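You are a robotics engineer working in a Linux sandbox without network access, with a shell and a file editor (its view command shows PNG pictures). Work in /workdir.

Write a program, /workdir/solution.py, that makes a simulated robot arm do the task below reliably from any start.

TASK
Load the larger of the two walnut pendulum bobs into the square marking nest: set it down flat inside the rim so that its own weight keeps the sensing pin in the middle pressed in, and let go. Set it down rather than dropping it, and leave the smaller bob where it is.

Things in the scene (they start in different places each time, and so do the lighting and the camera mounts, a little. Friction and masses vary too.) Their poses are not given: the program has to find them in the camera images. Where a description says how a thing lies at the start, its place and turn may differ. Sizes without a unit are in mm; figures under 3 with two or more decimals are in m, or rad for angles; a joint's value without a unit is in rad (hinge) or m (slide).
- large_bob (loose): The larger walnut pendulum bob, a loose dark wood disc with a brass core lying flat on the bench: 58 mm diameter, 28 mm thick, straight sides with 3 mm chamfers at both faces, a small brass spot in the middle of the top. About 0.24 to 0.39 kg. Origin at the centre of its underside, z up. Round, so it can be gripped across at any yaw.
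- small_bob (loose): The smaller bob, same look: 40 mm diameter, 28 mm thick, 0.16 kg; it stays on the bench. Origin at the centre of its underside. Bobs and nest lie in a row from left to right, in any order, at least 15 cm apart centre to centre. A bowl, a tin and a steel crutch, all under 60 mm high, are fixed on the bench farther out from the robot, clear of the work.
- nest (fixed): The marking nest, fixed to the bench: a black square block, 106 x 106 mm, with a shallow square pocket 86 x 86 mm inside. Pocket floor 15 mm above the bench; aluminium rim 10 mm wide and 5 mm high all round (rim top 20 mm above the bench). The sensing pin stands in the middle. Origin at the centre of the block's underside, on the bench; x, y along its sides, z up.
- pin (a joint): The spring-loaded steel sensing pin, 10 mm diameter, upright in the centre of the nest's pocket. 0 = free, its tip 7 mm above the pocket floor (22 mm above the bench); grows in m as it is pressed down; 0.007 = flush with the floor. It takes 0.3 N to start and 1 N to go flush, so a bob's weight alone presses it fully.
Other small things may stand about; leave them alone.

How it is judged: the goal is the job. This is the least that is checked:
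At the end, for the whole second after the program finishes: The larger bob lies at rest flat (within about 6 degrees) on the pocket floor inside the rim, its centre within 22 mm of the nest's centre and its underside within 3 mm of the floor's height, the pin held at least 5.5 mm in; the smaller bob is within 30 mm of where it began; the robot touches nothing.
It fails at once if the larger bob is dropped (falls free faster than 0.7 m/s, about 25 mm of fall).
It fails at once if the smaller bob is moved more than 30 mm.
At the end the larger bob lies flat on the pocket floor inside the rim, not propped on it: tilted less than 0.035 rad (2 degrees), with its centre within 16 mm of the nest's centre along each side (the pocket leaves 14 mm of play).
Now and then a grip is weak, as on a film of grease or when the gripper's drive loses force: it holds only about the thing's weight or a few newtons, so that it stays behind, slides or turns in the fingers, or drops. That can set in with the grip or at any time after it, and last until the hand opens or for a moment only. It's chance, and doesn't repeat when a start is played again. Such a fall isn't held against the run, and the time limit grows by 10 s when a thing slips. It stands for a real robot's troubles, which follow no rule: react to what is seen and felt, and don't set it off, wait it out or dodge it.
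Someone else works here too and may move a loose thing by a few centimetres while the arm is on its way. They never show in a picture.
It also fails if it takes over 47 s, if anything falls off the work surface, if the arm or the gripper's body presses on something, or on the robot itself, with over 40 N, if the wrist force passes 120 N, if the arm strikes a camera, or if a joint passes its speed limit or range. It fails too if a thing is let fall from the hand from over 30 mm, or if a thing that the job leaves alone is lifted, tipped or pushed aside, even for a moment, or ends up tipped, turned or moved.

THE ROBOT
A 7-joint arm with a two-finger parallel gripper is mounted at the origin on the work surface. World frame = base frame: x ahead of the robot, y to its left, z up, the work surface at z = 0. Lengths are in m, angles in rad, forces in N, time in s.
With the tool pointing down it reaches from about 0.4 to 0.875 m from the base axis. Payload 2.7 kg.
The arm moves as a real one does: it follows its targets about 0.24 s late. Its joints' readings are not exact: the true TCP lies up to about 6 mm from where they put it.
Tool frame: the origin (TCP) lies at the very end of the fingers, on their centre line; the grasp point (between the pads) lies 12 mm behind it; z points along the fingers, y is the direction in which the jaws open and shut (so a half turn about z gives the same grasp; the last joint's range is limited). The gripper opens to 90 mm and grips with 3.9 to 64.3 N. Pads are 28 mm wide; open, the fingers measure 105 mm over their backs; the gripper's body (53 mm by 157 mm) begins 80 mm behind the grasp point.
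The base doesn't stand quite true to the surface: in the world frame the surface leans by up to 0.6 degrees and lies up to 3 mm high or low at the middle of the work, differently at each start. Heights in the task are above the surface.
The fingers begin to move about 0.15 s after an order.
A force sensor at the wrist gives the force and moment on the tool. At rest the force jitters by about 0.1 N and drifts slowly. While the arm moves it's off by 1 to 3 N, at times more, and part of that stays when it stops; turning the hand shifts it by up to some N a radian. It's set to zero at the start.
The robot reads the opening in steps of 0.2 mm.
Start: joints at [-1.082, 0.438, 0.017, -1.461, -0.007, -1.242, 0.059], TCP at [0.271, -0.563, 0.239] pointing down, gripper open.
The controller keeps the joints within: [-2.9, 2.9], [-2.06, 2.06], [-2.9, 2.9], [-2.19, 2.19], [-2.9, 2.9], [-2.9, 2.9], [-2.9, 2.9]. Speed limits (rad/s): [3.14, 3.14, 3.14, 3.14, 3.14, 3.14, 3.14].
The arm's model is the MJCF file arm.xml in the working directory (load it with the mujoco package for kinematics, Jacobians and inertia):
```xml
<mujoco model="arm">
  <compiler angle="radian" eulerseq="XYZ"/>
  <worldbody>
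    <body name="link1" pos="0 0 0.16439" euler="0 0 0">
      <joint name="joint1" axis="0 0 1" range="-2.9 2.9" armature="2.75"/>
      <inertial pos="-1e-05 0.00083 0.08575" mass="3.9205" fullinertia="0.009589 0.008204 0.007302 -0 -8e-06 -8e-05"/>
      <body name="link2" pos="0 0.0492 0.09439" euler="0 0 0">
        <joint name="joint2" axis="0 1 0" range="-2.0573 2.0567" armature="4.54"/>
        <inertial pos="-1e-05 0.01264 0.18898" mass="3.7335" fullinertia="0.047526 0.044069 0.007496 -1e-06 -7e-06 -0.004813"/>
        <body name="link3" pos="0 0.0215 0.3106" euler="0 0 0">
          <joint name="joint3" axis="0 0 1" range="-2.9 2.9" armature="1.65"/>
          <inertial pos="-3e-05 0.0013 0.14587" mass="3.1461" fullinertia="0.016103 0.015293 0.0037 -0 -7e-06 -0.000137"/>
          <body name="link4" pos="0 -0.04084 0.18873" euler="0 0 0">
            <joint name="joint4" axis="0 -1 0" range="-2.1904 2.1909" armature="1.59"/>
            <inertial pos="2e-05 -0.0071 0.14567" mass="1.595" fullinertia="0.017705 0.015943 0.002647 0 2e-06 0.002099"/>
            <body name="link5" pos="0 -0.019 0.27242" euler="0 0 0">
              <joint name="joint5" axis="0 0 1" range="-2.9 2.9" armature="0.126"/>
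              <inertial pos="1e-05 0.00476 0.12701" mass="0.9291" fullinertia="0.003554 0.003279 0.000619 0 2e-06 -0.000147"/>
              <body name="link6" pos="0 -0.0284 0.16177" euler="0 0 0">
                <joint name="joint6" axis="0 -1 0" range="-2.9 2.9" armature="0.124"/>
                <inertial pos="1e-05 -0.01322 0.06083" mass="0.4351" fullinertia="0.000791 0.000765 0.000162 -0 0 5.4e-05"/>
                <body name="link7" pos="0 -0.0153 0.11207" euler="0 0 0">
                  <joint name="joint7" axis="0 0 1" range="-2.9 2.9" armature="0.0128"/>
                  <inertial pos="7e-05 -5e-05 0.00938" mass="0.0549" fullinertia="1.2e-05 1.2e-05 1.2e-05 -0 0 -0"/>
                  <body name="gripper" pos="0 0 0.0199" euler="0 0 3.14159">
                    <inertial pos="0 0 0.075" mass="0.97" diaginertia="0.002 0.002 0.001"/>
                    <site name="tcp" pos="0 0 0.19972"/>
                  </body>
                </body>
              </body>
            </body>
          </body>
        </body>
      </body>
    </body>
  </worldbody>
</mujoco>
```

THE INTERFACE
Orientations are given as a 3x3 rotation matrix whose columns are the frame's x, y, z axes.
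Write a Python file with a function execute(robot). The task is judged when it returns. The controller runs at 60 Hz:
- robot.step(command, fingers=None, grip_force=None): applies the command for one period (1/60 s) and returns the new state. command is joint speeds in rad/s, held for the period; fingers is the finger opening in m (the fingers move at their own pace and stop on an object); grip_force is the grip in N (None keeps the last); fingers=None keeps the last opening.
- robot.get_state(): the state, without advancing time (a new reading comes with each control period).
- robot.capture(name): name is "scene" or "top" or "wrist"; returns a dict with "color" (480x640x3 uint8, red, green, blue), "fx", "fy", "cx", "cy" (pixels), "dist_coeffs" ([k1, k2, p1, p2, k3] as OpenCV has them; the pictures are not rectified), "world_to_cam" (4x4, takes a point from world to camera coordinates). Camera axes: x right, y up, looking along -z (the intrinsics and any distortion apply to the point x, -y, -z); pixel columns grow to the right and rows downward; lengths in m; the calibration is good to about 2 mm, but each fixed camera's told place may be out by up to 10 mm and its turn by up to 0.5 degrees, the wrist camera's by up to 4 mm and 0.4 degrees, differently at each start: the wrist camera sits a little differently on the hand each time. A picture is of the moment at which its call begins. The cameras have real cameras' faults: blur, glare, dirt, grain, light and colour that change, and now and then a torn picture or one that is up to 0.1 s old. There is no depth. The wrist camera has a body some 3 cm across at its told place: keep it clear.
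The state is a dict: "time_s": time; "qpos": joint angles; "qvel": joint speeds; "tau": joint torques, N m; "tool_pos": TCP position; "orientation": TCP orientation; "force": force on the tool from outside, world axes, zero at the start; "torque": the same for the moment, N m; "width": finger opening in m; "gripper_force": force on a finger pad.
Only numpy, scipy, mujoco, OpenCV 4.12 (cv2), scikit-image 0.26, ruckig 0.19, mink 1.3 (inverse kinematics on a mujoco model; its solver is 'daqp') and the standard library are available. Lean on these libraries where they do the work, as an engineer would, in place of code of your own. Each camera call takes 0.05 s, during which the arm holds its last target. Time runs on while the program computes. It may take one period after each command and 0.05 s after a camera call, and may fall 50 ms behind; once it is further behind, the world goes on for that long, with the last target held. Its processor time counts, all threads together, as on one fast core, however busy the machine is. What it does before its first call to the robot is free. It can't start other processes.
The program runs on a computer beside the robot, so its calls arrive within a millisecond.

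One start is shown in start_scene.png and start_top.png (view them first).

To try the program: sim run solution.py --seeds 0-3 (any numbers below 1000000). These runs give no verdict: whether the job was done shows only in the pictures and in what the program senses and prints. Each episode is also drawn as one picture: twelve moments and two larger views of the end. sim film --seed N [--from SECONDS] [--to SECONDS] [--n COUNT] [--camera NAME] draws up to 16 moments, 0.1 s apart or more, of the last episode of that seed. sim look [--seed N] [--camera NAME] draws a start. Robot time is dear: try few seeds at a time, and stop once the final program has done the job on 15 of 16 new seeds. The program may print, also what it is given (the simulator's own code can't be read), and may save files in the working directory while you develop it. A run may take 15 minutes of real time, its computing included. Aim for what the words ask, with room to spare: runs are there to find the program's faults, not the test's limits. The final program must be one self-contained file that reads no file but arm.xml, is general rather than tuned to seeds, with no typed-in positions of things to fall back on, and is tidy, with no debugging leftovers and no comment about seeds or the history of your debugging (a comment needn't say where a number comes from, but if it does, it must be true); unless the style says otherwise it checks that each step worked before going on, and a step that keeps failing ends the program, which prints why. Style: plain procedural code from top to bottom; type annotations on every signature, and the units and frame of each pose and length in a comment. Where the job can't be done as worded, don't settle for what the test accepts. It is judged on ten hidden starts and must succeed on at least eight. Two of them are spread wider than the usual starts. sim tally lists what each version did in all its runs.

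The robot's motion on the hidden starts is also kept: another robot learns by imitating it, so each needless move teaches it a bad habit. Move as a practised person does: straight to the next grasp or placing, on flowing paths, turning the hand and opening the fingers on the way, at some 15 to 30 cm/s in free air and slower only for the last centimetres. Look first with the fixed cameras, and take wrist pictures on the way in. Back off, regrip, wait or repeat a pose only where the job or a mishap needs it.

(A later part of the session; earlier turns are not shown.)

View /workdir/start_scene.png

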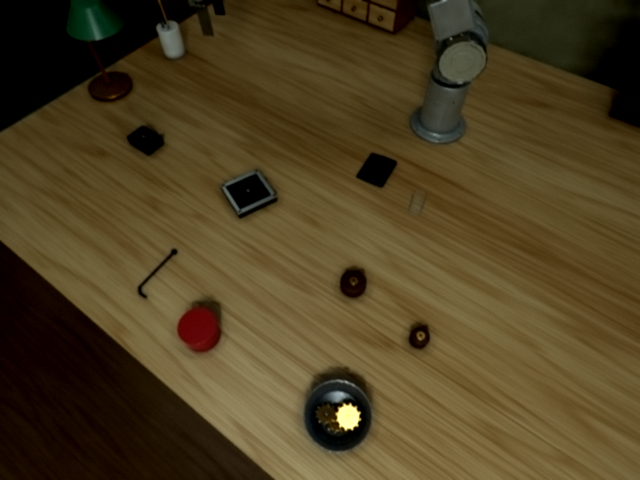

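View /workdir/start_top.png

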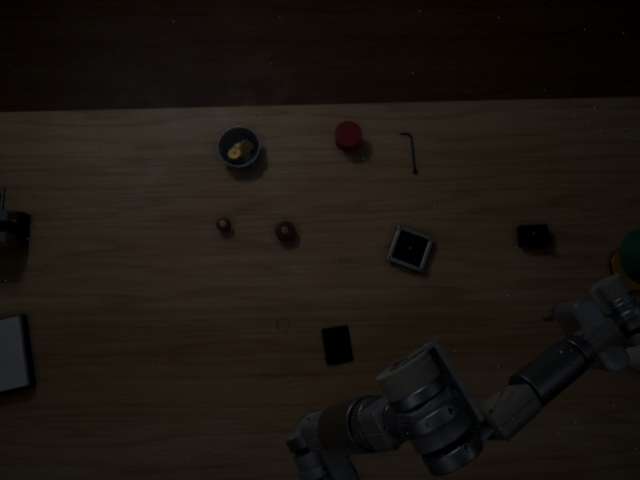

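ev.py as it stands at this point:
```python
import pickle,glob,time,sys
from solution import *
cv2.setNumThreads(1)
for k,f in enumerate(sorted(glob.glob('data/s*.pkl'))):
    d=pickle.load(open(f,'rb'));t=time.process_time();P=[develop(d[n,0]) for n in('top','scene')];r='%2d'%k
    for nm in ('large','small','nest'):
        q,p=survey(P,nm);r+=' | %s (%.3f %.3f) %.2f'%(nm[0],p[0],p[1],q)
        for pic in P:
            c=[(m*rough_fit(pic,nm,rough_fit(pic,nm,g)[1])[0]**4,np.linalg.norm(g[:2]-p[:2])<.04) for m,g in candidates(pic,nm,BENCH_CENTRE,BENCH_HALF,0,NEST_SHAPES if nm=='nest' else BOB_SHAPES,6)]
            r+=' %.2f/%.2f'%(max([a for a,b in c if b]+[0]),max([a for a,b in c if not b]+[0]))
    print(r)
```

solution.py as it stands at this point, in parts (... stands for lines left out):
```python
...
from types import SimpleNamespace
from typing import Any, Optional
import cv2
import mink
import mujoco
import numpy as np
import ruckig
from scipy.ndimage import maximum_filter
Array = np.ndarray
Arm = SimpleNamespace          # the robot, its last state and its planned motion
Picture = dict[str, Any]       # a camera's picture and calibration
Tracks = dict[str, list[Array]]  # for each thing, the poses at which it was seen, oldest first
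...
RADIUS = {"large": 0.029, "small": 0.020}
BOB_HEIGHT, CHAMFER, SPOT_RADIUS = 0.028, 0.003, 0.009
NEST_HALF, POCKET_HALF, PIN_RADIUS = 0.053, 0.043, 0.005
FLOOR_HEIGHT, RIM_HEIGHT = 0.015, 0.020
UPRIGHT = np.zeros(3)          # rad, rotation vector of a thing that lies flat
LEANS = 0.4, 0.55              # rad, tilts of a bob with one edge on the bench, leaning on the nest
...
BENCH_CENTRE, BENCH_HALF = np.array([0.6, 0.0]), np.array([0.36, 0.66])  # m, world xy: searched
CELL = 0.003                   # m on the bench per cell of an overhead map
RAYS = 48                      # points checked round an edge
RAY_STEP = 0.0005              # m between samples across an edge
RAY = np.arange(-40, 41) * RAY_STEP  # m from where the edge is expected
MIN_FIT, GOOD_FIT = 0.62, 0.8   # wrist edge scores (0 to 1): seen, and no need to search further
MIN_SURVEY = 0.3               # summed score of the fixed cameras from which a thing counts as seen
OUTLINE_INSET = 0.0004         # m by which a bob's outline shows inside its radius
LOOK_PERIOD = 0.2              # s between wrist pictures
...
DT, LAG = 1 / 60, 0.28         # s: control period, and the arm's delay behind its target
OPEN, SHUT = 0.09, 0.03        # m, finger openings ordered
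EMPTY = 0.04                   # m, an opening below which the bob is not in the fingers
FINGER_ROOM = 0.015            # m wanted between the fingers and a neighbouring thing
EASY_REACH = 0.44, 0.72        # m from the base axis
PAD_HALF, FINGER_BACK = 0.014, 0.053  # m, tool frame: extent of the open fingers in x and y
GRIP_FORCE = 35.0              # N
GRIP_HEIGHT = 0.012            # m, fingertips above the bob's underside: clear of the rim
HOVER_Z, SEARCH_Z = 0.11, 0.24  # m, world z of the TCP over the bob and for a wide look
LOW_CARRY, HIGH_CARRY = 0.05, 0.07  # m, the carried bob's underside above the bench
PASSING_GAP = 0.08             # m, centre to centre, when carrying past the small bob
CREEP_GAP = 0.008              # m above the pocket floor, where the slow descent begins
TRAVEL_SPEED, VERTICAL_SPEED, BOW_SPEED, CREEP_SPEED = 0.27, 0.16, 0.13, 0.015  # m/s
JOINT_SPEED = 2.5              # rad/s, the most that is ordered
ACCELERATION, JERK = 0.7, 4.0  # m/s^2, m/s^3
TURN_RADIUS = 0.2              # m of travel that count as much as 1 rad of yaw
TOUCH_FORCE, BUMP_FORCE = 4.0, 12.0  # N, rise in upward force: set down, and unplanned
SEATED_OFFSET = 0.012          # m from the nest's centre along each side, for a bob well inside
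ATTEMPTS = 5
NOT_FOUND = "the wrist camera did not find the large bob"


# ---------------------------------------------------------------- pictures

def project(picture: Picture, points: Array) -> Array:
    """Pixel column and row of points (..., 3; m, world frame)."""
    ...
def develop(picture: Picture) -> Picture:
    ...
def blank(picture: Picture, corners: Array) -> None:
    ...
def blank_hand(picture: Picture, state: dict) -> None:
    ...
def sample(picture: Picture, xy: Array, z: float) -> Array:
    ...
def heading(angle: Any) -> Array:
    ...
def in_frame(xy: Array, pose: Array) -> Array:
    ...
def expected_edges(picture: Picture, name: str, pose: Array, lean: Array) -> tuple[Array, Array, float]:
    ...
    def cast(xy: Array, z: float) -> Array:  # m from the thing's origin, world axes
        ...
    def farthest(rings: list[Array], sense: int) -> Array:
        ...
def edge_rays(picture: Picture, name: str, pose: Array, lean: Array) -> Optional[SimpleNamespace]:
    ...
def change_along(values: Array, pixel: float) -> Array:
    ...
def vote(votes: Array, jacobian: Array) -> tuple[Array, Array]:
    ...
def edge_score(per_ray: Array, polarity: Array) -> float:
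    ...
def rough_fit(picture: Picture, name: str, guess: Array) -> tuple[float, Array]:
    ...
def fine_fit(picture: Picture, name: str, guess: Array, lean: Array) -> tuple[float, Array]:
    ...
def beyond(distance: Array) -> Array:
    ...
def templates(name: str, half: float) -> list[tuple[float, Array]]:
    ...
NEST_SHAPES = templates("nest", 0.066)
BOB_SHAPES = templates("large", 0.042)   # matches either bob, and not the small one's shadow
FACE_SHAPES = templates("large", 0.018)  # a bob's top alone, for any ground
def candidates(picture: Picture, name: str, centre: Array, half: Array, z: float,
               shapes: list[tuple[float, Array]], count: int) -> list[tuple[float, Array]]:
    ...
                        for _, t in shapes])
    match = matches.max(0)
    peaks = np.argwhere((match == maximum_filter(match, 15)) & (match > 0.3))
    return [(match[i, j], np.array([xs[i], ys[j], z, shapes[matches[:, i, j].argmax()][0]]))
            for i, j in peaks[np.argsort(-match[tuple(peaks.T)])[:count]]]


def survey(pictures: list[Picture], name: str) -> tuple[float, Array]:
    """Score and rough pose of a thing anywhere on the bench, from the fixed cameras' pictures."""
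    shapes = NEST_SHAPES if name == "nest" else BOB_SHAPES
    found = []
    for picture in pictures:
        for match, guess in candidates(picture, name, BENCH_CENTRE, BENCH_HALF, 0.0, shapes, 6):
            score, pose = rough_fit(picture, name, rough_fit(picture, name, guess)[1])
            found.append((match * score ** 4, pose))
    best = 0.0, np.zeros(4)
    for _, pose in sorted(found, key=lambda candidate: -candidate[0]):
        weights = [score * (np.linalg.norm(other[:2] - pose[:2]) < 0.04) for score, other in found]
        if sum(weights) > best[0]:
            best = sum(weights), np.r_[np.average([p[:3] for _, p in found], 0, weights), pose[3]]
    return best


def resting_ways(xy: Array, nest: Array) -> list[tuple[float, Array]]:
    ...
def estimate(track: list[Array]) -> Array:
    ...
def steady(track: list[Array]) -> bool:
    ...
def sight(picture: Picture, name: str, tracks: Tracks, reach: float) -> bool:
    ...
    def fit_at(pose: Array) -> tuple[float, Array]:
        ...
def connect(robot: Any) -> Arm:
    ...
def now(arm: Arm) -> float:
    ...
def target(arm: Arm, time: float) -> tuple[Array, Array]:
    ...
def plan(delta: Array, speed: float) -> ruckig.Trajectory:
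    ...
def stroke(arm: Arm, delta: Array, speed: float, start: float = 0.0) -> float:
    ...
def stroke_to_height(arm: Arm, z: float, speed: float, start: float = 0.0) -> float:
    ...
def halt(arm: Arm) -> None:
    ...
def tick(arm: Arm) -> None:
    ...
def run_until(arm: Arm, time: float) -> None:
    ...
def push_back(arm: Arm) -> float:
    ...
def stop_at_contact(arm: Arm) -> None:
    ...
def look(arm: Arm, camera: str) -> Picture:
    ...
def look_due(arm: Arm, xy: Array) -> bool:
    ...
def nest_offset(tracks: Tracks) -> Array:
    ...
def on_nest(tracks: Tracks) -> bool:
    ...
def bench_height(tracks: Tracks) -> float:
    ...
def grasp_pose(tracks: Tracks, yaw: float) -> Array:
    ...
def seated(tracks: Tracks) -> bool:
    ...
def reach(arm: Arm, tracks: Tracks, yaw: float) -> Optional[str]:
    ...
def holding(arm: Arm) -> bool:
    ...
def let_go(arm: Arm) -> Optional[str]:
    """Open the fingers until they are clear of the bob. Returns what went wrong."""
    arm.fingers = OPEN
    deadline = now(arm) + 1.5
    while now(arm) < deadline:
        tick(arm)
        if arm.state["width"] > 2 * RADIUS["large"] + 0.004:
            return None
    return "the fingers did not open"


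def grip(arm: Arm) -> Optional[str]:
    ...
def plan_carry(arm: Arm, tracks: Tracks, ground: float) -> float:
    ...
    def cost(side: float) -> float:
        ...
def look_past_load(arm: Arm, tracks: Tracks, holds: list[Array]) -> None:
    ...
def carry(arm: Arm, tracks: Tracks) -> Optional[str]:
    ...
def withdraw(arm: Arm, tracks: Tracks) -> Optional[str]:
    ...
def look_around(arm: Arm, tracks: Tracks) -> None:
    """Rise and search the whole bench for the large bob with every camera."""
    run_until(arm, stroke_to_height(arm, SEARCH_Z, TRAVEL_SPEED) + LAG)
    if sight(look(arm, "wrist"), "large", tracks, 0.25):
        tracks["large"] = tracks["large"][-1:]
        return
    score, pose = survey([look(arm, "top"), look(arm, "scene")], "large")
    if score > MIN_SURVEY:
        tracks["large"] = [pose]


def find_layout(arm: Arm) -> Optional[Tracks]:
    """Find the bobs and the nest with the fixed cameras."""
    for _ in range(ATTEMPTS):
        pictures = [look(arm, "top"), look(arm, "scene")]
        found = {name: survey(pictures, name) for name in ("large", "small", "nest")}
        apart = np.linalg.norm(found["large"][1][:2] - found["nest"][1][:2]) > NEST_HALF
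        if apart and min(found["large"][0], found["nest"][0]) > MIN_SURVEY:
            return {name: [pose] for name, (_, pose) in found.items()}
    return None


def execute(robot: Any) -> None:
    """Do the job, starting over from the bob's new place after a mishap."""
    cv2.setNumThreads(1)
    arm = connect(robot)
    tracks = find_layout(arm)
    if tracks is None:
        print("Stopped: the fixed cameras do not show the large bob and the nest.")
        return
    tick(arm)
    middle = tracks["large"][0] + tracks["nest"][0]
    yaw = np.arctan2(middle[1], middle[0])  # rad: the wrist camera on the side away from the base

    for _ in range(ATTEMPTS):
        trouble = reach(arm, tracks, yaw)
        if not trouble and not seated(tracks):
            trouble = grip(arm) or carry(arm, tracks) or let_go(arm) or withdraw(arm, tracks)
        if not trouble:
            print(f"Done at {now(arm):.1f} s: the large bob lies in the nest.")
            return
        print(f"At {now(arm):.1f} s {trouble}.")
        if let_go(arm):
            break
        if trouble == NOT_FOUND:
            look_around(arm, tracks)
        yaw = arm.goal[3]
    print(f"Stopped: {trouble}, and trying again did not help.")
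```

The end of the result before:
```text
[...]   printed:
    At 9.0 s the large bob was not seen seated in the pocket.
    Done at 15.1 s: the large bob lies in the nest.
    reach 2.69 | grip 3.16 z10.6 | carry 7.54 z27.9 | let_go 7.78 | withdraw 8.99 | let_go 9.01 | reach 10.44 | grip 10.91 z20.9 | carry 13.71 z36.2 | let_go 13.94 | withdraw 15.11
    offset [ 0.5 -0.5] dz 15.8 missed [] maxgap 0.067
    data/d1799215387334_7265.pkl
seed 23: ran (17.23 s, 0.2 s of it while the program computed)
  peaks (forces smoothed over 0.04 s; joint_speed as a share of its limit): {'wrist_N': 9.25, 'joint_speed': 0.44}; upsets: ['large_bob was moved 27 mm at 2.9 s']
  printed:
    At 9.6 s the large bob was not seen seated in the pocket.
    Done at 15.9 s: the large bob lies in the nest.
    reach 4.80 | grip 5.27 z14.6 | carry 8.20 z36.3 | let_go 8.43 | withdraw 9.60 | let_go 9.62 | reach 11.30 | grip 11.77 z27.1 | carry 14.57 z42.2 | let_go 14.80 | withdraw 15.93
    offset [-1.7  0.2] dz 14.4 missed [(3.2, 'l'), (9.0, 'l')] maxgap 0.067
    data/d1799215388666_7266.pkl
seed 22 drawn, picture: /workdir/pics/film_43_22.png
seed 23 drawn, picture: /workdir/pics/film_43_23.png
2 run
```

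```bash
cd /workdir; python - <<'E'
s=open('solution.py').read()
def rep(a,b):
    global s
    assert s.count(a)==1,(s.count(a),a)
    s=s.replace(a,b)
rep('''def survey(pictures: list[Picture], name: str) -> tuple[float, Array]:
    """Score and rough pose of a thing anywhere on the bench, from the fixed cameras' pictures."""''','''def survey(pictures: list[Picture], name: str, taken: list[Array]) -> tuple[float, Array]:
    """Score and rough pose of a thing anywhere but at the poses taken, from the fixed cameras."""''')
rep('''            score, pose = rough_fit(picture, name, rough_fit(picture, name, guess)[1])
            found.append((match * score ** 4, pose))
''','''            if all(np.linalg.norm(guess[:2] - other[:2]) > NEST_HALF for other in taken):
                score, pose = rough_fit(picture, name, rough_fit(picture, name, guess)[1])
                found.append((match * score ** 4, pose))
    # The cameras' candidates for one place add up.
''')
rep('look(arm, "scene")], "large")','look(arm, "scene")], "large", [])')
a=s.index('def find_layout');
s=s[:a]+'''def find_layout(arm: Arm) -> Optional[Tracks]:
    """Find the nest and the bobs with the fixed cameras. The small bob only serves to plan the way."""
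    for _ in range(ATTEMPTS):
        pictures = [look(arm, "top"), look(arm, "scene")]
        nest_score, nest = survey(pictures, "nest", [])
        large_score, large = survey(pictures, "large", [nest])
        if min(nest_score, large_score) > MIN_SURVEY:
            return {"nest": [nest], "large": [large], "small": [survey(pictures, "small", [nest, large])[1]]}
    return None


def execute(robot: Any) -> None:
    """Do the job, starting over from the bob's new place after a mishap."""
    cv2.setNumThreads(1)
    arm = connect(robot)
    tracks = find_layout(arm)
    if tracks is None:
        print("Stopped: the fixed cameras do not show the large bob and the nest.")
        return
    tick(arm)  # brings the clock up to date after the search
    middle = (tracks["large"][0] + tracks["nest"][0]) / 2
    yaw = np.arctan2(middle[1], middle[0])  # rad, world frame: the wrist camera away from the base

    trouble = None
    for _ in range(ATTEMPTS):
        if trouble == NOT_FOUND:
            look_around(arm, tracks)
        trouble = reach(arm, tracks, yaw)
        if not trouble and not seated(tracks):
            trouble = grip(arm) or carry(arm, tracks) or let_go(arm) or withdraw(arm, tracks)
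        if not trouble:
            print(f"Done at {now(arm):.1f} s: the large bob lies in the nest.")
            return
        print(f"At {now(arm):.1f} s {trouble}.")
        trouble = let_go(arm) or trouble
        if trouble == STUCK:
            break
        yaw = arm.goal[3]
    print(f"Stopped: {trouble}, and trying again did not help.")
'''
rep('return "the fingers did not open"','return STUCK')
rep('NOT_FOUND = "the wrist','STUCK = "the fingers did not open"\nNOT_FOUND = "the wrist')
open('solution.py','w').write(s)
E
sed -i 's/survey(P,nm)/survey(P,nm,[])/' ev.py
python - <<'E'
import pickle,glob
from solution import *
d=pickle.load(open(sorted(glob.glob('data/s*.pkl'))[3],'rb'))
for n in('top','scene'):
    P=[develop(dict(d[n,0],color=cv2.imread(f'start_{n}.png')[...,::-1].copy()))]
    print(n,[(k,round(float(survey(P,k,[])[0]),2),survey(P,k,[])[1][:2].round(2)) for k in('nest','large','small')])
E
awk 'length>110' solution.py; cat solution.py
```

```text
top [('nest', 0.7, array([ 0.53, -0.28])), ('large', 0.63, array([0.58, 0.08])), ('small', 0.51, array([0.59, 0.26]))]
scene [('nest', 0.69, array([ 0.51, -0.25])), ('large', 0.76, array([0.59, 0.1 ])), ('small', 0.79, array([0.62, 0.28]))]
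"""Load the larger pendulum bob into the marking nest.

The fixed cameras give the rough layout, wrist pictures taken on the way refine it, and
the wrist force tells when the bob stands on the pocket floor.

Lengths are in m, angles in rad, forces in N and times in s. A "pose" is an array
[x, y, z, yaw] in the world frame: of the middle of the underside for a thing, and of the
TCP for the hand, which always points down (its yaw is the heading of the tool's x axis).
"""
from types import SimpleNamespace
from typing import Any, Optional

import cv2
import mink
import mujoco
import numpy as np
import ruckig
from scipy.ndimage import maximum_filter

Array = np.ndarray
Arm = SimpleNamespace          # the robot, its last state and its planned motion
Picture = dict[str, Any]       # a camera's picture and calibration
Tracks = dict[str, list[Array]]  # for each thing, the poses at which it was seen, oldest first

# The things (m; heights above a thing's own underside).
RADIUS = {"large": 0.029, "small": 0.020}
BOB_HEIGHT, CHAMFER, SPOT_RADIUS = 0.028, 0.003, 0.009
NEST_HALF, POCKET_HALF, PIN_RADIUS = 0.053, 0.043, 0.005
FLOOR_HEIGHT, RIM_HEIGHT = 0.015, 0.020
UPRIGHT = np.zeros(3)          # rad, rotation vector of a thing that lies flat
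LEANS = 0.4, 0.55              # rad, tilts of a bob with one edge on the bench, leaning on the nest

# Vision.
BENCH_CENTRE, BENCH_HALF = np.array([0.6, 0.0]), np.array([0.36, 0.66])  # m, world xy: searched
CELL = 0.003                   # m on the bench per cell of an overhead map
RAYS = 48                      # points checked round an edge
RAY_STEP = 0.0005              # m between samples across an edge
RAY = np.arange(-40, 41) * RAY_STEP  # m from where the edge is expected
MIN_FIT, GOOD_FIT = 0.62, 0.8   # wrist edge scores (0 to 1): seen, and no need to search further
MIN_SURVEY = 0.3               # summed score of the fixed cameras from which a thing counts as seen
OUTLINE_INSET = 0.0004         # m by which a bob's outline shows inside its radius
LOOK_PERIOD = 0.2              # s between wrist pictures

# The hand and its motion.
DT, LAG = 1 / 60, 0.28         # s: control period, and the arm's delay behind its target
OPEN, SHUT = 0.09, 0.03        # m, finger openings ordered
EMPTY = 0.04                   # m, an opening below which the bob is not in the fingers
FINGER_ROOM = 0.015            # m wanted between the fingers and a neighbouring thing
EASY_REACH = 0.44, 0.72        # m from the base axis
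PAD_HALF, FINGER_BACK = 0.014, 0.053  # m, tool frame: extent of the open fingers in x and y
GRIP_FORCE = 35.0              # N
GRIP_HEIGHT = 0.012            # m, fingertips above the bob's underside: clear of the rim
HOVER_Z, SEARCH_Z = 0.11, 0.24  # m, world z of the TCP over the bob and for a wide look
LOW_CARRY, HIGH_CARRY = 0.05, 0.07  # m, the carried bob's underside above the bench
PASSING_GAP = 0.08             # m, centre to centre, when carrying past the small bob
CREEP_GAP = 0.008              # m above the pocket floor, where the slow descent begins
TRAVEL_SPEED, VERTICAL_SPEED, BOW_SPEED, CREEP_SPEED = 0.27, 0.16, 0.13, 0.015  # m/s
JOINT_SPEED = 2.5              # rad/s, the most that is ordered
ACCELERATION, JERK = 0.7, 4.0  # m/s^2, m/s^3
TURN_RADIUS = 0.2              # m of travel that count as much as 1 rad of yaw
TOUCH_FORCE, BUMP_FORCE = 4.0, 12.0  # N, rise in upward force: set down, and unplanned
SEATED_OFFSET = 0.012          # m from the nest's centre along each side, for a bob well inside
ATTEMPTS = 5
STUCK = "the fingers did not open"
NOT_FOUND = "the wrist camera did not find the large bob"


# ---------------------------------------------------------------- pictures

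def project(picture: Picture, points: Array) -> Array:
    """Pixel column and row of points (..., 3; m, world frame)."""
    to_cam = picture["world_to_cam"]
    p = points @ to_cam[:3, :3].T + to_cam[:3, 3]
    depth = np.maximum(-p[..., 2], 1e-3)
    x, y = p[..., 0] / depth, -p[..., 1] / depth
    k1, k2, p1, p2, k3 = picture["dist_coeffs"]
    r2 = x * x + y * y
    radial = 1 + r2 * (k1 + r2 * (k2 + r2 * k3))
    u = x * radial + 2 * p1 * x * y + p2 * (r2 + 2 * x * x)
    v = y * radial + p1 * (r2 + 2 * y * y) + 2 * p2 * x * y
    return np.stack([picture["fx"] * u + picture["cx"], picture["fy"] * v + picture["cy"]], -1)


def develop(picture: Picture) -> Picture:
    """Add a denoised float image and the camera's place (m, world frame)."""
    image = cv2.GaussianBlur(cv2.medianBlur(picture["color"], 3), (3, 3), 0.7).astype(np.float32)
    return dict(picture, image=image, eye=np.linalg.inv(picture["world_to_cam"])[:3, 3])


def blank(picture: Picture, corners: Array) -> None:
    """Mark as unseen whatever lies behind the convex body with these corners (m, world frame)."""
    hull = cv2.convexHull(np.rint(project(picture, corners)).astype(np.int32))
    cv2.fillConvexPoly(picture["image"], hull, (np.nan,) * 3)


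def blank_hand(picture: Picture, state: dict) -> None:
    """Mark the gripper's body and fingers as unseen in a wrist picture."""
    gap = state["width"] / 2
    # Corners in m, tool frame.
    parts = [[(x, y, z) for x in (0.0, 0.027) for y in (-0.09, 0.09) for z in (-0.09, -0.11)]]
    for side in (-1, 1):
        parts.append([(x, side * (gap + y), z) for x in (-0.016, 0.016)
                      for y, z in ((-0.002, 0.002), (0.009, 0.002), (-0.002, -0.09), (0.02, -0.09))])
    for part in parts:
        blank(picture, state["tool_pos"] + np.array(part) @ state["orientation"].T)


def sample(picture: Picture, xy: Array, z: float) -> Array:
    """Colours at a grid (rows, columns, 2) of places at height z (m, world frame); NaN if unseen."""
    pixels = project(picture, np.dstack([xy, np.full(xy.shape[:2], z)])).astype(np.float32)
    return cv2.remap(picture["image"], pixels, None, cv2.INTER_LINEAR, borderValue=(np.nan,) * 3)


def heading(angle: Any) -> Array:
    """Unit xy vectors at these angles (rad)."""
    return np.stack([np.cos(angle), np.sin(angle)], -1)


def in_frame(xy: Array, pose: Array) -> Array:
    """Places (m, world xy) in the frame of a pose."""
    return (xy - pose[:2]) @ heading(pose[3] + np.array([0, np.pi / 2])).T


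# ---------------------------------------------------------------- finding the things

def expected_edges(picture: Picture, name: str, pose: Array, lean: Array) -> tuple[Array, Array, float]:
    """Where a thing's edges would show, cast from the camera onto the level of its top.

    A bob is tipped about its middle by lean, a rotation vector (rad, world frame). Returns the places
    (m, world xy) and outward normals of the outline and then of as many points on the inner edge
    (pocket or brass spot), and that level (m, world z).
    """
    def cast(xy: Array, z: float) -> Array:  # m from the thing's origin, world axes
        middle = np.array([0, 0, BOB_HEIGHT / 2])
        points = pose[:3] + middle + (np.c_[xy, np.full(len(xy), z)] - middle) @ tipping.T
        return eye[:2] + (points[:, :2] - eye[:2]) * (eye[2] - level) / (eye[2] - points[:, 2:])

    def farthest(rings: list[Array], sense: int) -> Array:
        return np.array(rings)[(sense * np.array(rings) * normals).sum(-1).argmax(0), np.arange(RAYS)]

    eye, tipping = picture["eye"], cv2.Rodrigues(lean)[0]
    level = pose[2] + (RIM_HEIGHT if name == "nest" else BOB_HEIGHT)
    if name == "nest":
        normals = heading(pose[3] + np.repeat(np.arange(4), RAYS // 4) * np.pi / 2)
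        along = np.tile(np.linspace(-0.036, 0.036, RAYS // 4), 4)[:, None] * normals[:, ::-1] * [-1, 1]
        outline = cast(along + NEST_HALF * normals, RIM_HEIGHT)
        inner = farthest([cast(along + POCKET_HALF * normals, z) for z in (RIM_HEIGHT, FLOOR_HEIGHT)], -1)
    else:
        normals = heading(np.arange(RAYS) * 2 * np.pi / RAYS)
        r = RADIUS[name] - OUTLINE_INSET
        profile = (r - CHAMFER, BOB_HEIGHT), (r, BOB_HEIGHT - CHAMFER), (r, CHAMFER), (r - CHAMFER, 0)
        outline = farthest([cast(radius * normals, z) for radius, z in profile], 1)
        inner = cast(SPOT_RADIUS * normals, BOB_HEIGHT)
    return np.vstack([outline, inner]), np.vstack([normals, normals]), level


def edge_rays(picture: Picture, name: str, pose: Array, lean: Array) -> Optional[SimpleNamespace]:
    """Colours along short rays across a thing's expected edges; None if too few are in view."""
    places, normals, level = expected_edges(picture, name, pose, lean)
    # 1 where it is brighter outside, -1 where darker, 0 on the outline, which may be either.
    polarity = np.repeat([0, 1 if name == "nest" else -1], RAYS)
    colours = sample(picture, places[:, None] + RAY[:, None] * normals[:, None], level)
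    seen = np.isfinite(colours[:, np.abs(RAY) <= 0.004]).all((1, 2))
    if seen[polarity == 0].sum() < 16 or seen[polarity != 0].sum() < 16:
        return None
    dark, bright = np.percentile(colours[np.isfinite(colours[..., 1]), 1], [5, 90])
    # How far each edge moves outward per unit of x, y, z and yaw.
    lever = places - pose[:2]
    rise = ((places - picture["eye"][:2]) * normals).sum(1) / (picture["eye"][2] - level)
    turn = (lever[:, 0] * normals[:, 1] - lever[:, 1] * normals[:, 0]) * (name == "nest")
    return SimpleNamespace(colours=colours[seen], polarity=polarity[seen, None], dark=dark,
                           bright=bright, jacobian=np.c_[normals, rise, turn][seen],
                           pixel=np.linalg.norm(picture["eye"] - pose[:3]) / picture["fx"])


def change_along(values: Array, pixel: float) -> Array:
    """The outward change in values along each ray, over a few pixels (of that size, m)."""
    k = max(3, round(1.3 * pixel / RAY_STEP))
    change = np.zeros_like(values)
    change[:, k:-k] = values[:, 2 * k:] - values[:, :-2 * k]
    return np.nan_to_num(change)


def vote(votes: Array, jacobian: Array) -> tuple[Array, Array]:
    """The shift of a pose (world frame) that gathers most votes, and each ray's sample there."""
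    steps = np.arange(-9, 10) * 0.0015  # m
    turns = np.arange(-3, 4) * 0.04 if jacobian[:, 3].any() else [0.0]  # rad
    shifts = np.stack(np.meshgrid(steps, steps, [0.0], turns), -1).reshape(-1, 4)
    cells = np.clip(np.rint((shifts @ jacobian.T - RAY[0]) / RAY_STEP).astype(int), 5, len(RAY) - 6)
    best = votes[np.arange(len(votes)), cells].sum(1).argmax()
    return shifts[best], cells[best]


def edge_score(per_ray: Array, polarity: Array) -> float:
    """A score from 0 to 1 that is high only if both the outline and the inner edge are there."""
    outline = polarity[:, 0] == 0
    return float(np.sqrt(max(per_ray[outline].mean(), 0) * max(per_ray[~outline].mean(), 0)))


def rough_fit(picture: Picture, name: str, guess: Array) -> tuple[float, Array]:
    """Score and pose of a thing on the open bench in a distant picture, from a guess good to 1 cm."""
    rays = edge_rays(picture, name, guess, UPRIGHT)
    if rays is None:
        return 0.0, guess
    colours = np.maximum(rays.colours - rays.dark, 0) + 0.25 * (rays.bright - rays.dark) + 1
    change = change_along(np.log(colours), rays.pixel)
    green = change[..., 1]
    outline = np.abs(change).max(-1) if name == "nest" else green  # a bob is darker than the bench
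    votes = np.tanh(np.where(rays.polarity == 0, outline, rays.polarity * green) / 0.3)
    shift, cells = vote(votes, rays.jacobian)
    return edge_score(votes[np.arange(len(votes)), cells], rays.polarity), guess + shift


def fine_fit(picture: Picture, name: str, guess: Array, lean: Array) -> tuple[float, Array]:
    """Score and pose of a thing on any ground in a close picture, from a guess good to 1 cm."""
    rays = edge_rays(picture, name, guess, lean)
    if rays is None:
        return 0.0, guess
    colours = rays.colours / (0.5 * rays.bright - 0.25 * rays.dark + 4)
    red, green, blue = change_along(colours, rays.pixel).transpose(2, 0, 1)
    any_edge = np.sqrt(green ** 2 + (red - green) ** 2 + (blue - green) ** 2)
    strength = np.where(rays.polarity == 0, any_edge, rays.polarity * green)
    shift, cells = vote(np.tanh(strength / 0.6), rays.jacobian)

    # Robust least squares on the nearest edges, with the guessed height as a weak prior.
    rows = np.arange(len(strength))
    window = cells[:, None] + np.arange(-5, 6)
    peak = window[rows, strength[rows[:, None], window].argmax(1)]
    trust = np.clip(strength[rows, peak] / 0.3, 0, 1)
    for _ in range(6):
        weighted = rays.jacobian.T * trust / (1 + ((RAY[peak] - rays.jacobian @ shift) / 0.001) ** 2)
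        shift = np.linalg.solve(weighted @ rays.jacobian + np.diag([1e-3, 1e-3, 0.03, 1e-6]),
                                weighted @ RAY[peak])
    on_edge = np.abs(RAY[peak] - rays.jacobian @ shift) < 0.0015
    normals = rays.jacobian[on_edge, :2]
    if np.linalg.eigvalsh(normals.T @ normals)[0] < 5:  # parallel edges alone leave the place open
        return 0.0, guess
    return edge_score(trust * on_edge, rays.polarity), guess + shift


def beyond(distance: Array) -> Array:
    """The share of each map cell that lies beyond an edge, from its distance to that edge (m)."""
    return np.clip(distance / CELL + 0.5, 0, 1).astype(np.float32)


def templates(name: str, half: float) -> list[tuple[float, Array]]:
    """A thing's brightness from above out to +-half (m), in map cells, each with its yaw (rad)."""
    axis = np.arange(-round(half / CELL), round(half / CELL) + 1) * CELL  # m from the thing's centre
    xy = np.stack(np.meshgrid(axis, axis, indexing="ij"), -1)
    radius = np.linalg.norm(xy, axis=-1)
    if name != "nest":
        return [(0.0, beyond(radius - RADIUS[name]) + 0.9 * beyond(SPOT_RADIUS - radius))]
    squares = [(yaw, np.abs(in_frame(xy, np.array([0, 0, 0, yaw]))).max(-1))
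               for yaw in np.arange(8) * np.pi / 16]
    return [(yaw, beyond(d - POCKET_HALF) - 0.4 * beyond(d - NEST_HALF) + 0.7 * beyond(PIN_RADIUS - radius))
            for yaw, d in squares]


NEST_SHAPES = templates("nest", 0.066)
BOB_SHAPES = templates("large", 0.042)   # matches either bob, and not the small one's shadow
FACE_SHAPES = templates("large", 0.018)  # a bob's top alone, for any ground


def candidates(picture: Picture, name: str, centre: Array, half: Array, z: float,
               shapes: list[tuple[float, Array]], count: int) -> list[tuple[float, Array]]:
    """The best template matches (score, pose) at height z within centre +- half (m, world frame)."""
    xs, ys = (np.arange(c - h, c + h, CELL) for c, h in zip(centre, half))
    top = z + (RIM_HEIGHT if name == "nest" else BOB_HEIGHT)
    view = sample(picture, np.stack(np.meshgrid(xs, ys, indexing="ij"), -1), top)[..., 1]
    unseen = np.isnan(view)
    if unseen.all():
        return []
    view = np.where(unseen, np.median(view[~unseen]), view)
< truncated lines 276-406 >
...e TCP's goal to z (m, world frame). Returns its end (s)."""
    return stroke(arm, np.array([0, 0, z - arm.goal[2], 0]), speed, start)


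def halt(arm: Arm) -> None:
    """Give up the planned strokes and brake to rest."""
    arm.origin, velocity = target(arm, now(arm))
    braking = 0.02 + np.linalg.norm(velocity[:3]) / (2 * ACCELERATION)  # s
    request = ruckig.InputParameter(1)
    request.control_interface = ruckig.ControlInterface.Velocity
    request.current_velocity = [1.0]
    request.max_acceleration = [1 / braking]
    request.max_jerk = [4 / braking ** 2]
    profile = ruckig.Trajectory(1)
    ruckig.Ruckig(1).calculate(request, profile)
    arm.strokes = [(now(arm), profile, velocity)]
    arm.goal = target(arm, np.inf)[0]


def tick(arm: Arm) -> None:
    """Follow the target for one control period."""
    pose, _ = target(arm, now(arm) + DT)
    c, s = heading(pose[3])
    rotation = mink.SO3.from_matrix(np.array([[c, s, 0], [s, -c, 0], [0, 0, -1.0]]))
    arm.tasks[0].set_target(mink.SE3.from_rotation_and_translation(rotation, pose[:3]))
    arm.ik.integrate_inplace(mink.solve_ik(arm.ik, arm.tasks, DT, "daqp", 1e-6, limits=arm.limits), DT)
    speeds = (arm.ik.q - arm.joints) / DT
    speeds /= max(1.0, np.abs(speeds).max() / JOINT_SPEED)
    arm.joints += speeds * DT
    arm.state = arm.robot.step(speeds, fingers=arm.fingers, grip_force=GRIP_FORCE)
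    arm.lift_forces.append(arm.state["force"][2])


def run_until(arm: Arm, time: float) -> None:
    """Follow the target until a time (s)."""
    while now(arm) < time:
        tick(arm)


def push_back(arm: Arm) -> float:
    """How much the upward force on the tool (N) has risen over its level of a moment ago."""
    return float(np.mean(arm.lift_forces[-2:]) - np.median(arm.lift_forces[-30:]))


def stop_at_contact(arm: Arm) -> None:
    """Stop, and take back the distance by which the target has run on below the hand."""
    halt(arm)
    stroke_to_height(arm, arm.state["tool_pos"][2] - 0.001, VERTICAL_SPEED)


def look(arm: Arm, camera: str) -> Picture:
    """Take a picture; in a wrist picture the hand is blanked out."""
    state = arm.robot.get_state()
    picture = develop(arm.robot.capture(camera))
    picture["tcp"] = state["tool_pos"]
    if camera == "wrist":
        blank_hand(picture, state)
    arm.state = arm.robot.get_state()
    arm.looked = now(arm)
    return picture


def look_due(arm: Arm, xy: Array) -> bool:
    """Whether it is time for a wrist picture of a place (m, world frame) that is coming into view."""
    near = np.linalg.norm(arm.state["tool_pos"][:2] - xy) < 0.17
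    return near and now(arm) > arm.looked + LOOK_PERIOD


# ---------------------------------------------------------------- the steps of the job

def nest_offset(tracks: Tracks) -> Array:
    """The large bob's distance (m) from the nest's centre along each of the nest's sides."""
    return np.abs(in_frame(estimate(tracks["large"])[:2], estimate(tracks["nest"])))


def on_nest(tracks: Tracks) -> bool:
    """Whether the large bob lies in, on or against the nest."""
    return np.linalg.norm(np.maximum(nest_offset(tracks) - NEST_HALF, 0)) < RADIUS["large"] + 0.004


def bench_height(tracks: Tracks) -> float:
    """The bench's height (m, world z) at the large bob: midway between the seen and the nominal one."""
    return estimate(tracks["nest" if on_nest(tracks) else "large"])[2] / 2


def grasp_pose(tracks: Tracks, yaw: float) -> Array:
    """The hand's pose for gripping the large bob, turned from yaw (rad) only to clear its neighbours."""
    bob, small, nest = (estimate(tracks[name]) for name in ("large", "small", "nest"))
    if on_nest(tracks):
        # It may be tilted: shut the jaws along the nest's side, across the tilt, and above the rim.
        across = nest[3] + nest_offset(tracks).argmax() * np.pi / 2
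        yaw += (across - yaw + np.pi / 2) % np.pi - np.pi / 2
        height = np.interp(nest_offset(tracks).max() - NEST_HALF, [PAD_HALF, PAD_HALF + 0.012],
                           [RIM_HEIGHT + 0.006, GRIP_HEIGHT + 0.004])
        return np.r_[bob[:2], bench_height(tracks) + height, yaw]
    fingers = np.array([(x, y) for x in (-PAD_HALF, 0, PAD_HALF) for y in (-FINGER_BACK, FINGER_BACK)])
    options = []
    for turn in sorted(np.arange(-6, 7) * np.pi / 12, key=abs):
        xy = bob[:2] + fingers @ heading(yaw + turn + np.array([0, np.pi / 2]))
        room = min(np.linalg.norm(xy - small[:2], axis=1).min() - RADIUS["small"],
                   np.abs(in_frame(xy, nest)).max(1).min() - NEST_HALF, FINGER_ROOM)
        options.append((room, yaw + turn))
    return np.r_[bob[:2], bench_height(tracks) + GRIP_HEIGHT, max(options, key=lambda o: o[0])[1]]


def seated(tracks: Tracks) -> bool:
    """Whether the large bob is seen well inside the rim, where it can only lie flat on the pin."""
    return steady(tracks["large"]) and nest_offset(tracks).max() < SEATED_OFFSET


def reach(arm: Arm, tracks: Tracks, yaw: float) -> Optional[str]:
    """Bring the open fingers round the large bob, steering by wrist pictures. Returns what went wrong.

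    Stays above it if it turns out to be seated in the nest already.
    """
    tracks["large"] = [estimate(tracks["large"])]
    grasp = grasp_pose(tracks, yaw)
    clear = 0.0
    if arm.goal[2] < HOVER_Z - 0.01:
        clear = stroke_to_height(arm, HOVER_Z, VERTICAL_SPEED) - 0.4
    arrival = stroke(arm, np.r_[grasp[:2], HOVER_Z, grasp[3]] - arm.goal, TRAVEL_SPEED, clear)
    deadline, bottom = arrival + 2.0, np.inf
    while now(arm) < bottom:
        tick(arm)
        if bottom < np.inf and push_back(arm) > BUMP_FORCE:
            stop_at_contact(arm)
            return "the fingers met something on the way down"
        if bottom == np.inf and now(arm) > deadline:
            return NOT_FOUND
        if not look_due(arm, grasp[:2]) or arm.state["tool_pos"][2] < grasp[2] + BOB_HEIGHT:
            continue
        picture = look(arm, "wrist")
        for name, distance in (("nest", 0.03), ("large", 0.09), ("small", 0.05)):
            sight(picture, name, tracks, distance)
        if seated(tracks):
            halt(arm)
            run_until(arm, now(arm) + 2 * LAG)
            return None
        grasp = grasp_pose(tracks, arm.goal[3])
        change = (grasp - arm.goal) * [1, 1, bottom < np.inf, 1]
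        size = max(np.linalg.norm(change[:3]), abs(change[3]) * FINGER_BACK)  # m at the fingers
        if bottom < np.inf and size > 0.012:
            halt(arm)
            return "the large bob moved"
        if size > 0.002:
            arrival = max(arrival, stroke(arm, change, TRAVEL_SPEED))
        if bottom == np.inf and steady(tracks["large"]) and now(arm) > arrival - 0.9:
            bottom = stroke_to_height(arm, grasp[2], VERTICAL_SPEED, arrival - 0.7)
    return None


def holding(arm: Arm) -> bool:
    """Whether the fingers stand as far apart as the large bob is wide."""
    return abs(arm.state["width"] - 2 * RADIUS["large"]) < 0.004


def let_go(arm: Arm) -> Optional[str]:
    """Open the fingers until they are clear of the bob. Returns what went wrong."""
    arm.fingers = OPEN
    deadline = now(arm) + 1.5
    while now(arm) < deadline:
        tick(arm)
        if arm.state["width"] > 2 * RADIUS["large"] + 0.004:
            return None
    return STUCK


def grip(arm: Arm) -> Optional[str]:
    """Shut the fingers on the large bob, a second time if the grip feels weak. Returns what went wrong."""
    for _ in range(2):
        arm.fingers = SHUT
        deadline = now(arm) + 1.5
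        while now(arm) < deadline and arm.state["width"] > EMPTY:
            tick(arm)
            if holding(arm):
                if arm.state["gripper_force"] > GRIP_FORCE / 2:
                    return None
                deadline = min(deadline, now(arm) + 0.3)
        if not holding(arm):
            return "the fingers did not shut on the large bob"
        let_go(arm)
    return "the grip stayed weak"


def plan_carry(arm: Arm, tracks: Tracks, ground: float) -> float:
    """Plan the lift and the way to the nest. Returns the time (s) of arrival.

    ground (m, world z) is the height of the TCP at which the held bob would touch the bench.
    """
    start, small = arm.goal[:2], estimate(tracks["small"])[:2]
    way = np.r_[estimate(tracks["nest"])[:2] - start, 0, 0]
    length, direction = np.linalg.norm(way), np.arctan2(way[1], way[0])
    ahead, left = in_frame(small, np.r_[start, 0, direction])
    in_the_way = 0 < ahead < length and abs(left) < PASSING_GAP
    leave = now(arm) + 0.3
    stroke_to_height(arm, ground + (HIGH_CARRY if in_the_way else LOW_CARRY), VERTICAL_SPEED)
    arrival = stroke(arm, way, TRAVEL_SPEED, leave)
    if not in_the_way:
        return arrival

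    # Bow round the small bob, so that a slip can't drop the load on it: by the nearer side
    # unless that leads out of the arm's easy reach.
    def cost(side: float) -> float:
        radius = np.linalg.norm(small + side * to_left)
        return abs(left + side) + 5 * abs(radius - np.clip(radius, *EASY_REACH))

    to_left = heading(direction + np.pi / 2)
    bow = np.r_[to_left, 0, 0] * (left + min((-PASSING_GAP, PASSING_GAP), key=cost))
    duration = plan(bow, BOW_SPEED).duration
    passing = leave + (arrival - leave) * ahead / length
    passing = stroke(arm, bow, BOW_SPEED, max(leave, passing - duration + 0.1))
    return max(arrival, stroke(arm, -bow, BOW_SPEED, passing - 0.2))


def look_past_load(arm: Arm, tracks: Tracks, holds: list[Array]) -> None:
    """Sight the held bob (added to holds as a pose relative to the TCP, world axes) and the nest."""
    picture = look(arm, "wrist")
    tcp = np.r_[picture["tcp"], 0.0]
    score, bob = fine_fit(picture, "large", tcp + estimate(holds), UPRIGHT)
    if score >= MIN_FIT:
        holds.append(bob - tcp)
    bob = tcp + estimate(holds)
    ring = bob[:2] + (RADIUS["large"] + 0.003) * heading(np.arange(16) * np.pi / 8)
    blank(picture, np.vstack([np.c_[ring, np.full(16, bob[2] + z)] for z in (0, BOB_HEIGHT)]))
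    sight(picture, "nest", tracks, 0.03)


def carry(arm: Arm, tracks: Tracks) -> Optional[str]:
    """Take the gripped bob to the nest and lower it until it stands there. Returns what went wrong."""
    bench = bench_height(tracks)
    # World z (m) of the TCP with the held bob on the bench, and on the pocket floor.
    ground = arm.goal[2] - FLOOR_HEIGHT * (nest_offset(tracks).max() < POCKET_HALF)
    floor = ground + FLOOR_HEIGHT
    holds = [np.array([0, 0, estimate(tracks["large"])[2] - arm.goal[2], 0])]
    tracks["nest"] = [estimate(tracks["nest"])]
    arrival = plan_carry(arm, tracks, ground)
    deadline, creep, bottom = arrival + 1.5, np.inf, np.inf
    while now(arm) < bottom + LAG:
        tick(arm)
        if arm.state["width"] < EMPTY:
            halt(arm)
            return "the large bob slipped from the fingers"
        if holding(arm):
            tracks["large"] = [np.r_[arm.state["tool_pos"][:2], bench, 0]]  # where to look if it drops
        # The force reading is noisier while the hand still moves fast.
        if bottom < np.inf and push_back(arm) > (TOUCH_FORCE if now(arm) > creep + LAG else BUMP_FORCE):
            stop_at_contact(arm)
            return None
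        if now(arm) < creep - 0.1 and look_due(arm, estimate(tracks["nest"])[:2]):
            look_past_load(arm, tracks, holds)
            change = (estimate(tracks["nest"]) - estimate(holds) - arm.goal) * [1, 1, 0, 0]
            if len(tracks["nest"]) > 1 and np.linalg.norm(change) > 0.001:
                arrival = max(arrival, stroke(arm, change, TRAVEL_SPEED))
        if bottom == np.inf and now(arm) > arrival - 0.5 and (steady(tracks["nest"]) or now(arm) > deadline):
            sag = max(0.0, holds[0][2] - estimate(holds)[2] - 0.003)  # m it has slid down in the fingers
            creep = stroke_to_height(arm, floor + sag + CREEP_GAP, VERTICAL_SPEED) - 0.15
            bottom = stroke_to_height(arm, bench + FLOOR_HEIGHT - CREEP_GAP, CREEP_SPEED, creep)
    return "no touch was felt on the pocket floor"


def withdraw(arm: Arm, tracks: Tracks) -> Optional[str]:
    """Rise from the nest, checking on the way that the bob is seated. Returns what went wrong."""
    tracks["large"] = [estimate(tracks["large"])]
    start, end = now(arm), stroke_to_height(arm, HOVER_Z, VERTICAL_SPEED) + LAG
    while now(arm) < end or (now(arm) < end + 0.8 and not steady(tracks["large"])):
        tick(arm)
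        if now(arm) > start + 2 * LAG and look_due(arm, arm.goal[:2]):
            picture = look(arm, "wrist")
            sight(picture, "nest", tracks, 0.03)
            sight(picture, "large", tracks, 0.04)
    return None if seated(tracks) else "the large bob was not seen seated in the pocket"


def look_around(arm: Arm, tracks: Tracks) -> None:
    """Rise and search the whole bench for the large bob with every camera."""
    run_until(arm, stroke_to_height(arm, SEARCH_Z, TRAVEL_SPEED) + LAG)
    if sight(look(arm, "wrist"), "large", tracks, 0.25):
        tracks["large"] = tracks["large"][-1:]
        return
    score, pose = survey([look(arm, "top"), look(arm, "scene")], "large", [])
    if score > MIN_SURVEY:
        tracks["large"] = [pose]


def find_layout(arm: Arm) -> Optional[Tracks]:
    """Find the nest and the bobs with the fixed cameras. The small bob only serves to plan the way."""
    for _ in range(ATTEMPTS):
        pictures = [look(arm, "top"), look(arm, "scene")]
        nest_score, nest = survey(pictures, "nest", [])
        large_score, large = survey(pictures, "large", [nest])
        if min(nest_score, large_score) > MIN_SURVEY:
            return {"nest": [nest], "large": [large], "small": [survey(pictures, "small", [nest, large])[1]]}
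    return None


def execute(robot: Any) -> None:
    """Do the job, starting over from the bob's new place after a mishap."""
    cv2.setNumThreads(1)
    arm = connect(robot)
    tracks = find_layout(arm)
    if tracks is None:
        print("Stopped: the fixed cameras do not show the large bob and the nest.")
        return
    tick(arm)  # brings the clock up to date after the search
    middle = (tracks["large"][0] + tracks["nest"][0]) / 2
    yaw = np.arctan2(middle[1], middle[0])  # rad, world frame: the wrist camera away from the base

    trouble = None
    for _ in range(ATTEMPTS):
        if trouble == NOT_FOUND:
            look_around(arm, tracks)
        trouble = reach(arm, tracks, yaw)
        if not trouble and not seated(tracks):
            trouble = grip(arm) or carry(arm, tracks) or let_go(arm) or withdraw(arm, tracks)
        if not trouble:
            print(f"Done at {now(arm):.1f} s: the large bob lies in the nest.")
            return
        print(f"At {now(arm):.1f} s {trouble}.")
        trouble = let_go(arm) or trouble
        if trouble == STUCK:
            break
        yaw = arm.goal[3]
    print(f"Stopped: {trouble}, and trying again did not help.")
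```

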